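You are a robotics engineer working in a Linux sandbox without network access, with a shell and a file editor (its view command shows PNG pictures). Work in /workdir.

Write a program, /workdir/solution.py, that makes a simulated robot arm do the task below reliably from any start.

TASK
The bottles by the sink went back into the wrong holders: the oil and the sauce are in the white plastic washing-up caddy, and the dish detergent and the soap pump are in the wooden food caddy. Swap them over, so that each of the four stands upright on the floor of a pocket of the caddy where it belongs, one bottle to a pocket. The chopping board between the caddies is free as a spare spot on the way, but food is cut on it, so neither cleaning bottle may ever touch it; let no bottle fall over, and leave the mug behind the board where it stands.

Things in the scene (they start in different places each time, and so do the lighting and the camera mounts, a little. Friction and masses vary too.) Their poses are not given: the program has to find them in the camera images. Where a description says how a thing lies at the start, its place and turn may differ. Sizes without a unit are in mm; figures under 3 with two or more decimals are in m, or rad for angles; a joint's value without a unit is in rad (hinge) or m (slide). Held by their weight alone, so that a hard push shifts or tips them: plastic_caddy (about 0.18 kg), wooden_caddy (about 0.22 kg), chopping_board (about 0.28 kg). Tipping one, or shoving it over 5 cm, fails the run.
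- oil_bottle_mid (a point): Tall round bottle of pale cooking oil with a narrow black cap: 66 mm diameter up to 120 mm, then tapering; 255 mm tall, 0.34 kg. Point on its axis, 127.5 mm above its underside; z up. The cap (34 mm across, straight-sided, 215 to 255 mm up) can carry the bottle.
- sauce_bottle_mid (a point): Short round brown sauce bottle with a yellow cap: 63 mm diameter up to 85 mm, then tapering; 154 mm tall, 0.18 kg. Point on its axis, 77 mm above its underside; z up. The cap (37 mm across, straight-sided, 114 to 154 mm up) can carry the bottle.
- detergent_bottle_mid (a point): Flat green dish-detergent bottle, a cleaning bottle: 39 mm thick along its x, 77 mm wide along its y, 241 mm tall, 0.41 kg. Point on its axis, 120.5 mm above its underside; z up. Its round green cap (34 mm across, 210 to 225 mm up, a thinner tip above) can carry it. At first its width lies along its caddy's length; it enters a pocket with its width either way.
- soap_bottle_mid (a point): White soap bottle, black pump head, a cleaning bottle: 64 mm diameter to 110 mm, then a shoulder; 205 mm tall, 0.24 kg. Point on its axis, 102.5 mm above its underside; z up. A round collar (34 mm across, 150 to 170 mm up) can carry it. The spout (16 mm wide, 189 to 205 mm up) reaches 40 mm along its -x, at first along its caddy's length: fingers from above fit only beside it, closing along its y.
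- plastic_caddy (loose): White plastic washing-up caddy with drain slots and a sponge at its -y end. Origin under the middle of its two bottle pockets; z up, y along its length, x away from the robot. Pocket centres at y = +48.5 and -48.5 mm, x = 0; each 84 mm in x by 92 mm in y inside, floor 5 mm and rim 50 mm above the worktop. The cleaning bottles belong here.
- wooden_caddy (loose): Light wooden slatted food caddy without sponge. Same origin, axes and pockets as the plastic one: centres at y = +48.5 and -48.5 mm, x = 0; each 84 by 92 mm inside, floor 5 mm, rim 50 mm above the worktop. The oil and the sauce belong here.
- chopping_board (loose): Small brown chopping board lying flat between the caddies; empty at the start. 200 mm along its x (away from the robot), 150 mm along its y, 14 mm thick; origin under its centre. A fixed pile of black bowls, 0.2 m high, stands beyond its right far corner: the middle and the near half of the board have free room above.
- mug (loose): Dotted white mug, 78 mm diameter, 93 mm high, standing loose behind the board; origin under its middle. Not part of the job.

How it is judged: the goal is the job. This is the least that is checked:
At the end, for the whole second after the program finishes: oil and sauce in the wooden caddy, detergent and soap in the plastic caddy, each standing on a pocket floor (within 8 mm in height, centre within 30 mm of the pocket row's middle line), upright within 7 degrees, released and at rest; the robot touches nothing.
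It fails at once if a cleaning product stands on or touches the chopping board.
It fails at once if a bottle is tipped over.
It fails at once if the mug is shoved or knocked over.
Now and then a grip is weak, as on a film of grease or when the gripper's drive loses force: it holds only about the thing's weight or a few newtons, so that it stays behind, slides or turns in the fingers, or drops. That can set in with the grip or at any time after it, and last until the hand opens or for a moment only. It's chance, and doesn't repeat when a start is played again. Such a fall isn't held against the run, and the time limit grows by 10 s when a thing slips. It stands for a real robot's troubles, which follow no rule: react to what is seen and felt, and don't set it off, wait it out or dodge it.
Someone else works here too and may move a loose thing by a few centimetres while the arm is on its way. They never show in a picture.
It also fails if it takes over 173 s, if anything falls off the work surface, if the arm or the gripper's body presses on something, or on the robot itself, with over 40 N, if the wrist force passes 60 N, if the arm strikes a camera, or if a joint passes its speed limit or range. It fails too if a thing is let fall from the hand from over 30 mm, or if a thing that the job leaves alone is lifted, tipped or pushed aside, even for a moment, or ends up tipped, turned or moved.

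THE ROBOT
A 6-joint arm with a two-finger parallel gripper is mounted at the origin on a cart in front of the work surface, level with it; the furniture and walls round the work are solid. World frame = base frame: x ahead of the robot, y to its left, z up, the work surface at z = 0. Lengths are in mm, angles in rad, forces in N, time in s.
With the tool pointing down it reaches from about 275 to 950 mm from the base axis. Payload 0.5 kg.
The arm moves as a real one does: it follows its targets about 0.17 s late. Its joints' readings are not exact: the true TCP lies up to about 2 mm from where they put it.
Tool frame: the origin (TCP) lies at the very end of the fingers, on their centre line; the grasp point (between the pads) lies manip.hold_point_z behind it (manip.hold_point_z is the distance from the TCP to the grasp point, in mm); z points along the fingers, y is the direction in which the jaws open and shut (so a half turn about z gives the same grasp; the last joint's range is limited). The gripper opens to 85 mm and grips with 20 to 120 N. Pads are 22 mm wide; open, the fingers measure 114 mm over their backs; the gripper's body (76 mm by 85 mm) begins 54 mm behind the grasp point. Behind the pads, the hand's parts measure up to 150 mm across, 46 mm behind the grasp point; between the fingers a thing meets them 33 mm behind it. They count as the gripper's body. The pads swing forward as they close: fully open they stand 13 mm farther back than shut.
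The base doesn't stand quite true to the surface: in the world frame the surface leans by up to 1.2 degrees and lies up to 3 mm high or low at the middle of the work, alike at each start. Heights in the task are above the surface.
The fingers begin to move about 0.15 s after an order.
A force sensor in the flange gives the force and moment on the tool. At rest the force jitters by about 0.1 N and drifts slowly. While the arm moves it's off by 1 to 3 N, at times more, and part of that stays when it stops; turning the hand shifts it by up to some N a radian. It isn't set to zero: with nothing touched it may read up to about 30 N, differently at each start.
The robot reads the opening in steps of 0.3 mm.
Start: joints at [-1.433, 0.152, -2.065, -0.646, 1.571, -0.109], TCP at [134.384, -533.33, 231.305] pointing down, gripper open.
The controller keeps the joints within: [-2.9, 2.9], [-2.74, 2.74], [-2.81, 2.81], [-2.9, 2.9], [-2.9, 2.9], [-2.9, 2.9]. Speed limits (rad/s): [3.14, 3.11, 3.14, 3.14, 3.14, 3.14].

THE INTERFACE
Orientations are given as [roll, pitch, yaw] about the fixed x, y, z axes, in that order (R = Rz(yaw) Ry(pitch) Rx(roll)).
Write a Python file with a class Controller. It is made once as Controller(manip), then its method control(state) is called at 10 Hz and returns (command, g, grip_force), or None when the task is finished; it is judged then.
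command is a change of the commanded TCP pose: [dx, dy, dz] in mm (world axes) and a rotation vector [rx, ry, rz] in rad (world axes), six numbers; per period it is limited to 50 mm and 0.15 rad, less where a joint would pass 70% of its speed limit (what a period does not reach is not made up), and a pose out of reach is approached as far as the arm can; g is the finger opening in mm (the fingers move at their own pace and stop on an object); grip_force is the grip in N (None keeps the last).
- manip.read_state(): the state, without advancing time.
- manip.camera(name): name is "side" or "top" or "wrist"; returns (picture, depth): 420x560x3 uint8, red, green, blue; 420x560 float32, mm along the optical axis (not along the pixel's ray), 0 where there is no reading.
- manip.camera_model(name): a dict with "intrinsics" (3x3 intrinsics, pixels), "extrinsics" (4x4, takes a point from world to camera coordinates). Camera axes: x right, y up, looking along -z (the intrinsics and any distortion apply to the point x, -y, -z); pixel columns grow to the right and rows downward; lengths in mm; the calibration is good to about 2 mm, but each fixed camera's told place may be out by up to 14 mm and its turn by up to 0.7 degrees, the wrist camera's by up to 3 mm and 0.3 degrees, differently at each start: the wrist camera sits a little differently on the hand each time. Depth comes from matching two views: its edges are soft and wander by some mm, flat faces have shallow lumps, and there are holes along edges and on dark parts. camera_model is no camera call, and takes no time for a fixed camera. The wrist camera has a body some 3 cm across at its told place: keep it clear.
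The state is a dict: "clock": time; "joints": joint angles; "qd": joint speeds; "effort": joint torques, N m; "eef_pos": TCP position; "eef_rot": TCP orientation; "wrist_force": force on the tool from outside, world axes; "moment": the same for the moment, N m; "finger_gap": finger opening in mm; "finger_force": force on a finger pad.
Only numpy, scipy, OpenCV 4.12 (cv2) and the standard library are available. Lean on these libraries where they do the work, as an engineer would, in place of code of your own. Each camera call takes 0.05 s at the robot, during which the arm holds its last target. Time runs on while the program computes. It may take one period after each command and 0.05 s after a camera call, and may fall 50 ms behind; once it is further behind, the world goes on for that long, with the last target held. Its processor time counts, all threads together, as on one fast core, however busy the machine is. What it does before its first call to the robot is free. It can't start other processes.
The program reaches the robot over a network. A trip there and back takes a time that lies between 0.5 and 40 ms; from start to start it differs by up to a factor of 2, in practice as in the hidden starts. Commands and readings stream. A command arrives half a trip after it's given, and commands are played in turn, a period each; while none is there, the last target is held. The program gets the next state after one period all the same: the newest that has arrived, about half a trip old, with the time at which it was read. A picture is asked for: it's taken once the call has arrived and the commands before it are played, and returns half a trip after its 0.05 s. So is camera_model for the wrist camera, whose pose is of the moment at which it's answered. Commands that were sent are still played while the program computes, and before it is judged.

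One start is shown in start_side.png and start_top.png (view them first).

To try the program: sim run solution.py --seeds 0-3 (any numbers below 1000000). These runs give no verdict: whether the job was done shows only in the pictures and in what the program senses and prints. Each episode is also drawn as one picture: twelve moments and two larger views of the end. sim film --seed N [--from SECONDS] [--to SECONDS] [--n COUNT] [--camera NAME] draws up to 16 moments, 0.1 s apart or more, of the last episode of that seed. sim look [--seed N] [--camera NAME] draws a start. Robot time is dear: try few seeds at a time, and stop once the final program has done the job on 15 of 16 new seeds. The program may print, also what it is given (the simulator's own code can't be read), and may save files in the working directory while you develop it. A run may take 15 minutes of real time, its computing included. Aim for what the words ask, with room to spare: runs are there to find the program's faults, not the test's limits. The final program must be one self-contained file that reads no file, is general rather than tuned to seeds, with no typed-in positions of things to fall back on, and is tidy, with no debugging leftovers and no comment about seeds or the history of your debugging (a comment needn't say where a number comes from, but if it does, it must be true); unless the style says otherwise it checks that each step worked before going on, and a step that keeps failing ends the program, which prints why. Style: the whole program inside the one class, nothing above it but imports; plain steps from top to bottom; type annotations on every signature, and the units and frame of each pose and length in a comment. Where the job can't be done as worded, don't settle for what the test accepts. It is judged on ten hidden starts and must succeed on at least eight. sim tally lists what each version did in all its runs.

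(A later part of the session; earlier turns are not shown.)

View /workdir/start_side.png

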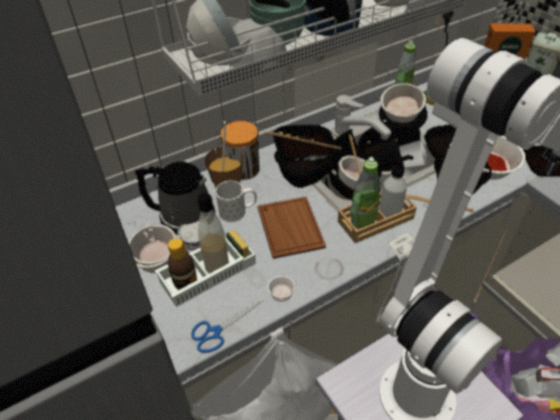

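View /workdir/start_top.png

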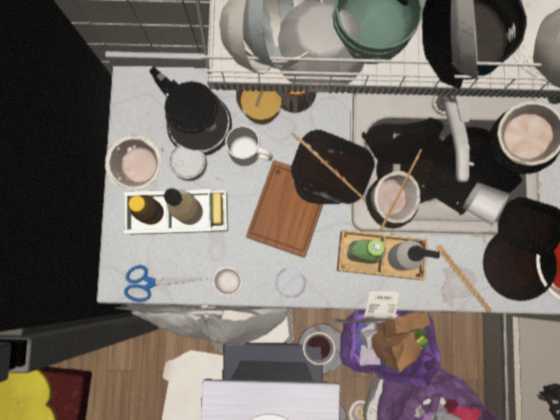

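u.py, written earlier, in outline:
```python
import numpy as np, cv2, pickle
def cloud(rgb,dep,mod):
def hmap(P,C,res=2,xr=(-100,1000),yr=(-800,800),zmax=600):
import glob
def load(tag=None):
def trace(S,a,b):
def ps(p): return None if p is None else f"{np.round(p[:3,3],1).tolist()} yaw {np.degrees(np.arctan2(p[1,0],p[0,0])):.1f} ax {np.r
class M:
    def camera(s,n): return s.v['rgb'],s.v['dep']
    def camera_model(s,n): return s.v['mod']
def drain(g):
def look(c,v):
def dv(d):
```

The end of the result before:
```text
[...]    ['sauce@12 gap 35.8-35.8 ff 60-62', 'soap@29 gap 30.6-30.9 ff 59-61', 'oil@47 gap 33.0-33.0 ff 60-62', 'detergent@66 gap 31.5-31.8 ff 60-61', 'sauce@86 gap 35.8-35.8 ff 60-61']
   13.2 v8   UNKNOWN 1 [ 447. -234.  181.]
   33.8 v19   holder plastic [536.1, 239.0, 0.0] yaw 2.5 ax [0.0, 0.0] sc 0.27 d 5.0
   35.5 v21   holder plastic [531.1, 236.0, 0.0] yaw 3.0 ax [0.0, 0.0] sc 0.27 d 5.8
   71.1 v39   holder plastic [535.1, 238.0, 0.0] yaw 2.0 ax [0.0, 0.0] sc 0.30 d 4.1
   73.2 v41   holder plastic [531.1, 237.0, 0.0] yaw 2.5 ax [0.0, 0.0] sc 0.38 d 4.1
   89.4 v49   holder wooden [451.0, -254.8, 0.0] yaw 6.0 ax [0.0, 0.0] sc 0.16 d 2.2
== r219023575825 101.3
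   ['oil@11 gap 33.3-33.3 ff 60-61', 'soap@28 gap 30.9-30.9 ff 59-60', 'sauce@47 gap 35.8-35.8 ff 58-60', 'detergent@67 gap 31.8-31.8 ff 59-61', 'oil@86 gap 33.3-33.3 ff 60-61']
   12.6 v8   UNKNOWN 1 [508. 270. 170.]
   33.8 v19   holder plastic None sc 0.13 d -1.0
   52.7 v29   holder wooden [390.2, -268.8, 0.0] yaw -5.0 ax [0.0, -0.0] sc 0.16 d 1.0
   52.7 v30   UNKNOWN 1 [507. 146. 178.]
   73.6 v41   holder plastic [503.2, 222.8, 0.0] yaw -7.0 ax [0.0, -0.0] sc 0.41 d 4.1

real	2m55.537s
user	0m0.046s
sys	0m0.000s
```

```bash
cd /workdir; python3 - <<'E'
from u import *
S,V=load('r219023243830');trace(S,28,32);print();trace(S,36,37.8)
E
sed -n '/TRANSFER (.detergent/,/TRANSFER (.oil/p' data/r219023243830.txt | grep -v '   tool'; grep -h route data/r219023*.txt | cut -c1-42 | awk '{print $4,$6}' | tr '\n' ';'
```

```text
28.02 pos [ 451.7 -213.1  208.8] tz 207.2 F [ 2.5 13.8  8.2] M [-0.08  0.27 -0.44] gap 85.1 ff 0.0 None
28.12 pos [ 451.8 -213.1  207.9] tz 207.2 F [ 3.1 14.2  8. ] M [-0.09  0.27 -0.46] gap 84.5 ff 0.0 None
28.23 pos [ 452.  -213.2  208. ] tz 207.2 F [ 3.  13.9  8.1] M [-0.09  0.28 -0.45] gap 71.5 ff 0.0 None
28.32 pos [ 452.  -213.3  208.1] tz 207.2 F [ 3.  13.9  8.5] M [-0.09  0.28 -0.45] gap 57.3 ff 0.0 None
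28.43 pos [ 452.  -213.3  208. ] tz 207.2 F [ 3.  13.9  8.2] M [-0.09  0.28 -0.45] gap 42.1 ff 0.0 None
28.52 pos [ 452.3 -213.6  208.4] tz 207.2 F [ 1.3 14.7 12.9] M [ 0.05  0.62 -0.46] gap 31.8 ff 59.7 None
28.62 pos [ 452.3 -213.6  208.3] tz 213.9 F [ 2.  14.6 12.5] M [ 0.04  0.59 -0.46] gap 31.8 ff 59.7 detergent
28.73 pos [ 452.3 -213.6  208.3] tz 220.6 F [ 2.2 14.4 12.4] M [ 0.04  0.59 -0.45] gap 31.8 ff 59.7 detergent
28.82 pos [ 452.  -213.4  208.3] tz 227.2 F [ 3.3 13.7 16.6] M [-0.13  0.07 -0.45] gap 31.8 ff 60.1 detergent
28.93 pos [ 449.3 -211.7  208.8] tz 227.2 F [ 2.3 13.6  4.1] M [-0.16  0.35 -0.43] gap 31.8 ff 59.6 detergent
29.02 pos [ 448.5 -211.2  214.4] tz 227.2 F [ 3.6 14.5  4.2] M [-0.1   0.26 -0.45] gap 31.8 ff 54.6 detergent
29.12 pos [ 450.8 -212.6  223.3] tz 227.2 F [ 3.2 14.2  4.1] M [-0.13  0.22 -0.44] gap 31.5 ff 59.7 detergent
29.23 pos [ 451.8 -213.2  226.9] tz 227.2 F [ 2.5 13.9  4.6] M [-0.1   0.24 -0.44] gap 31.5 ff 59.7 detergent
29.32 pos [ 451.5 -213.1  226.9] tz 226.3 F [ 2.3 13.8  4.2] M [-0.08  0.26 -0.44] gap 31.5 ff 59.7 None
29.61 pos [ 451.9 -213.3  227.4] tz 225.3 F [ 2.8 13.9  4.6] M [-0.1   0.25 -0.44] gap 31.5 ff 59.7 None
29.71 pos [ 452.  -213.3  227.4] tz 224.4 F [ 2.6 13.8  4.5] M [-0.09  0.25 -0.44] gap 31.5 ff 59.7 None
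29.81 pos [ 452.  -213.3  227.4] tz 223.4 F [ 2.5 14.   4.4] M [-0.1   0.26 -0.43] gap 31.5 ff 59.7 None
29.91 pos [ 452.5 -213.6  227.9] tz 222.5 F [ 2.3 14.   3.9] M [-0.09  0.26 -0.43] gap 31.5 ff 59.7 None
30.01 pos [ 453.2 -214.1  228.5] tz 221.5 F [ 2.3 14.2  4.9] M [-0.08  0.26 -0.44] gap 31.5 ff 59.7 None
30.11 pos [ 453.8 -214.4  228.5] tz 220.6 F [ 2.5 14.2  5. ] M [-0.1   0.23 -0.45] gap 31.5 ff 59.7 None
30.21 pos [ 453.4 -214.1  226.2] tz 219.6 F [ 2.9 13.9  4.4] M [-0.09  0.27 -0.44] gap 31.5 ff 59.7 None
30.31 pos [ 452.6 -213.6  223.6] tz 218.7 F [ 3.3 14.   4.9] M [-0.08  0.29 -0.45] gap 31.5 ff 59.7 None
30.41 pos [ 452.3 -213.5  221.9] tz 217.7 F [ 2.4 14.   4. ] M [-0.08  0.27 -0.45] gap 31.5 ff 59.7 None
30.51 pos [ 452.3 -213.4  220.8] tz 216.8 F [ 3.  14.2  4.9] M [-0.09  0.28 -0.45] gap 31.5 ff 59.7 None
30.61 pos [ 452.2 -213.4  219.7] tz 215.8 F [ 2.6 13.8  4.5] M [-0.08  0.28 -0.45] gap 31.5 ff 59.7 None
30.71 pos [ 452.1 -213.3  218.6] tz 214.9 F [ 2.5 14.2  4.7] M [-0.08  0.27 -0.44] gap 31.5 ff 59.7 None
30.81 pos [ 452.1 -213.3  217.6] tz 213.9 F [ 2.6 13.8  4.9] M [-0.09  0.27 -0.44] gap 31.5 ff 59.7 None
30.91 pos [ 452.1 -213.3  216.6] tz 213.0 F [ 2.6 14.1  5.1] M [-0.08  0.27 -0.45] gap 31.5 ff 59.7 None
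31.01 pos [ 452.  -213.3  215.6] tz 212.0 F [ 2.4 14.3  5. ] M [-0.08  0.28 -0.44] gap 31.5 ff 59.7 None
31.11 pos [ 452.  -213.3  214.7] tz 211.1 F [ 2.8 14.   4.7] M [-0.08  0.28 -0.45] gap 31.5 ff 59.7 None
31.21 pos [ 452.  -213.3  213.7] tz 210.1 F [ 2.8 14.3  4.7] M [-0.09  0.28 -0.45] gap 31.5 ff 59.7 None
31.31 pos [ 452.  -213.2  212.7] tz 209.1 F [ 2.6 14.2  4.4] M [-0.1   0.26 -0.45] gap 31.5 ff 59.7 None
31.41 pos [ 452.  -213.2  211.8] tz 208.2 F [ 2.8 14.3  4.7] M [-0.09  0.27 -0.45] gap 31.5 ff 59.7 None
31.51 pos [ 452.6 -213.6  211.7] tz 211.7 F [ 1.3 14.2 10. ] M [ 0.03  0.73 -0.45] gap 31.5 ff 60.4 None
31.61 pos [ 453.2 -214.   211.7] tz 211.7 F [ 0.3 15.3 14.3] M [ 0.16  1.05 -0.47] gap 31.5 ff 61.0 None
31.71 pos [ 453.3 -214.1  211.7] tz 211.7 F [ 0.2 15.5 16.8] M [ 0.21  1.15 -0.48] gap 31.5 ff 61.3 None
31.81 pos [ 453.2 -214.   211.5] tz 211.7 F [ 1.5 14.1 12.3] M [ 0.03  0.59 -0.46] gap 32.1 ff 37.6 None
31.91 pos [ 452.4 -213.5  210.8] tz 211.7 F [ 2.6 14.2  8.1] M [-0.1   0.28 -0.45] gap 46.1 ff 0.0 None

36.02 pos [ 455.  -213.5  229.3] tz 215.7 F [ 2.7 14.1  8.4] M [-0.08  0.27 -0.44] gap 85.1 ff 0.0 None
36.12 pos [ 454.8 -213.6  225. ] tz 211.5 F [ 3.  13.8  8.5] M [-0.08  0.27 -0.44] gap 85.1 ff 0.0 None
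36.22 pos [ 454.8 -213.7  220.8] tz 207.2 F [ 2.7 14.3  8.5] M [-0.08  0.27 -0.44] gap 85.1 ff 0.0 None
36.32 pos [ 454.7 -213.8  216.6] tz 207.2 F [ 2.8 14.   8.9] M [-0.07  0.27 -0.43] gap 85.1 ff 0.0 None
36.42 pos [ 454.7 -213.7  212.3] tz 207.2 F [ 3.6 13.6  8.1] M [-0.07  0.26 -0.43] gap 85.1 ff 0.0 None
36.52 pos [ 454.4 -213.6  208.7] tz 207.2 F [ 2.7 14.2  7.7] M [-0.08  0.26 -0.42] gap 85.1 ff 0.0 None
36.62 pos [ 454.4 -213.6  207.8] tz 207.2 F [ 2.6 14.2  8.2] M [-0.08  0.26 -0.43] gap 84.5 ff 0.0 None
36.72 pos [ 454.6 -213.8  208. ] tz 207.2 F [ 2.4 13.7  8. ] M [-0.07  0.26 -0.43] gap 71.5 ff 0.0 None
36.82 pos [ 454.7 -213.8  208. ] tz 207.2 F [ 2.7 14.   8.2] M [-0.08  0.27 -0.43] gap 57.3 ff 0.0 None
36.92 pos [ 454.7 -213.8  208. ] tz 207.2 F [ 2.3 13.9  8.3] M [-0.08  0.27 -0.43] gap 42.1 ff 0.0 None
37.02 pos [ 455.  -214.   208.3] tz 207.2 F [ 1.1 14.7 13. ] M [ 0.05  0.62 -0.43] gap 31.8 ff 59.5 None
37.12 pos [ 455.  -214.   208.3] tz 213.9 F [ 1.5 14.1 12.5] M [ 0.04  0.61 -0.43] gap 31.8 ff 59.5 detergent
37.22 pos [ 455.  -214.   208.3] tz 220.6 F [ 1.4 14.5 12.5] M [ 0.04  0.61 -0.43] gap 31.8 ff 59.5 detergent
37.32 pos [ 454.7 -213.9  208.3] tz 227.2 F [ 2.6 13.8 16.4] M [-0.13  0.08 -0.43] gap 31.8 ff 59.8 detergent
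37.42 pos [ 452.  -212.2  208.7] tz 227.2 F [ 2.4 13.9  3.8] M [-0.15  0.35 -0.42] gap 31.8 ff 59.5 detergent
37.52 pos [ 451.1 -211.6  214.2] tz 227.2 F [ 2.8 14.3  4.5] M [-0.11  0.29 -0.43] gap 31.8 ff 59.6 detergent
37.62 pos [ 453.5 -213.1  223.3] tz 227.2 F [ 3.6 13.6  4.9] M [-0.13  0.2  -0.42] gap 31.8 ff 59.6 detergent
37.72 pos [ 454.5 -213.7  226.9] tz 227.2 F [ 2.7 14.   4.5] M [-0.11  0.21 -0.44] gap 31.8 ff 59.6 detergent
  23.3 v13 TRANSFER ('detergent', ('plastic', -1))
  25.0 v14   holder wooden [454.3, -260.2, 0.0] yaw 7.0 ax [0.0, 0.0] sc 0.37 d 1.0
  25.0 v14   bottle detergent [452.3, -214.2, 5.9] yaw 93.2 ax [-0.5, 0.5] sc 0.98
  26.2 v15   holder wooden [453.3, -260.2, 0.0] yaw 7.0 ax [0.0, 0.0] sc 0.39 d 1.0
  26.2 v15   bottle detergent [453.4, -213.3, 5.6] yaw 91.0 ax [-0.9, 0.2] sc 0.98
  29.3 v16   hold detergent [-0.6, -2.8, 199.4] yaw -180.0 ax [-0.0, 0.8] -> [0.6, -2.2, 202.8] yaw 179.8 ax [-0.2, 0.2] sc 1.00 gap 31.5
  33.5 v17   holder wooden [454.3, -260.2, 0.0] yaw 7.0 ax [0.0, 0.0] sc 0.36 d 1.0
  33.5 v17   bottle detergent [454.9, -214.2, 6.1] yaw 89.5 ax [-0.5, 0.4] sc 0.98
  34.7 v18   holder wooden [453.3, -260.2, 0.0] yaw 7.0 ax [0.0, 0.0] sc 0.36 d 1.0
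  34.7 v18   bottle detergent [454.3, -214.0, 5.6] yaw 88.7 ax [-0.4, 0.3] sc 0.97
  37.8 v19   hold detergent [-0.4, -0.9, 199.4] yaw 180.0 ax [-0.1, 0.4] -> [0.8, -1.7, 199.8] yaw 178.0 ax [-0.2, 0.1] sc 0.99 gap 31.8
  38.4 v20   hold detergent [0.8, -1.7, 199.8] yaw 178.0 ax [-0.2, 0.1] -> [0.7, -0.7, 199.7] yaw 177.5 ax [-0.2, -0.2] sc 0.99 gap 31.8
  38.4 v21   route detergent h 85 [[453, -213, 85], [430, -170, 85], [390, -130, 85], [375, -90, 85], [375, -50, 85], [375, -10, 85], [375, 30, 85], [387, 70, 85], [420, 110, 85], [460, 150, 85], [491, 189, 85]]
  41.6 v22   hold detergent [0.7, -0.7, 199.7] yaw 177.5 ax [-0.2, -0.2] -> [0.6, -0.6, 199.2] yaw 175.9 ax [-0.3, -0.3] sc 1.00 gap 31.8
  41.6 v22   holder plastic None sc 0.10 d -1.0
  41.6 v23   route detergent h 85 [[430, 120, 85], [473, 162, 85]]
  43.1 v24   hold detergent [0.6, -0.6, 199.2] yaw 175.9 ax [-0.3, -0.3] -> [0.8, -0.5, 198.9] yaw 175.5 ax [-0.3, -0.2] sc 1.00 gap 31.8
  43.1 v24   holder plastic [499.9, 246.6, 0.0] yaw -4.0 ax [0.0, -0.0] sc 0.34 d 0.0
  47.9 v25   hold detergent [0.8, -0.5, 198.9] yaw 175.5 ax [-0.3, -0.2] -> [1.3, -0.5, 199.1] yaw 178.2 ax [-0.4, -0.2] sc 0.99 gap 31.8
  47.9 v25   let_go tcp [495.7, 197.8, 203.9] yaw -94.0 ax [0.3, 0.3] bottle [498.0, 197.3, 4.7] yaw 87.8 ax [-0.2, 0.2]
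  49.8 v26   holder plastic [500.9, 247.6, 0.0] yaw -4.5 ax [0.0, -0.0] sc 0.51 d 1.4
  49.8 v26   bottle detergent [498.5, 197.8, 5.4] yaw 87.5 ax [-0.1, 0.2] sc 0.97
  49.8 v26 TRANSFER ('oil', ('wooden', 1))
oil 85;oil 85;soap 110;soap 85;sauce 110;sauce 109;detergent 85;detergent 85;oil 85;oil 85;sauce 85;sauce 85;detergent 85;detergent 85;oil 85;oil 85;soap 90;soap 85;sauce 85;sauce 85;sauce 85;sauce 85;soap 85;soap 85;oil 85;oil 85;detergent 85;detergent 85;sauce 85;sauce 85;oil 85;oil 85;soap 108;soap 85;sauce 108;sauce 108;detergent 85;detergent 85;oil 85;oil 85;
```

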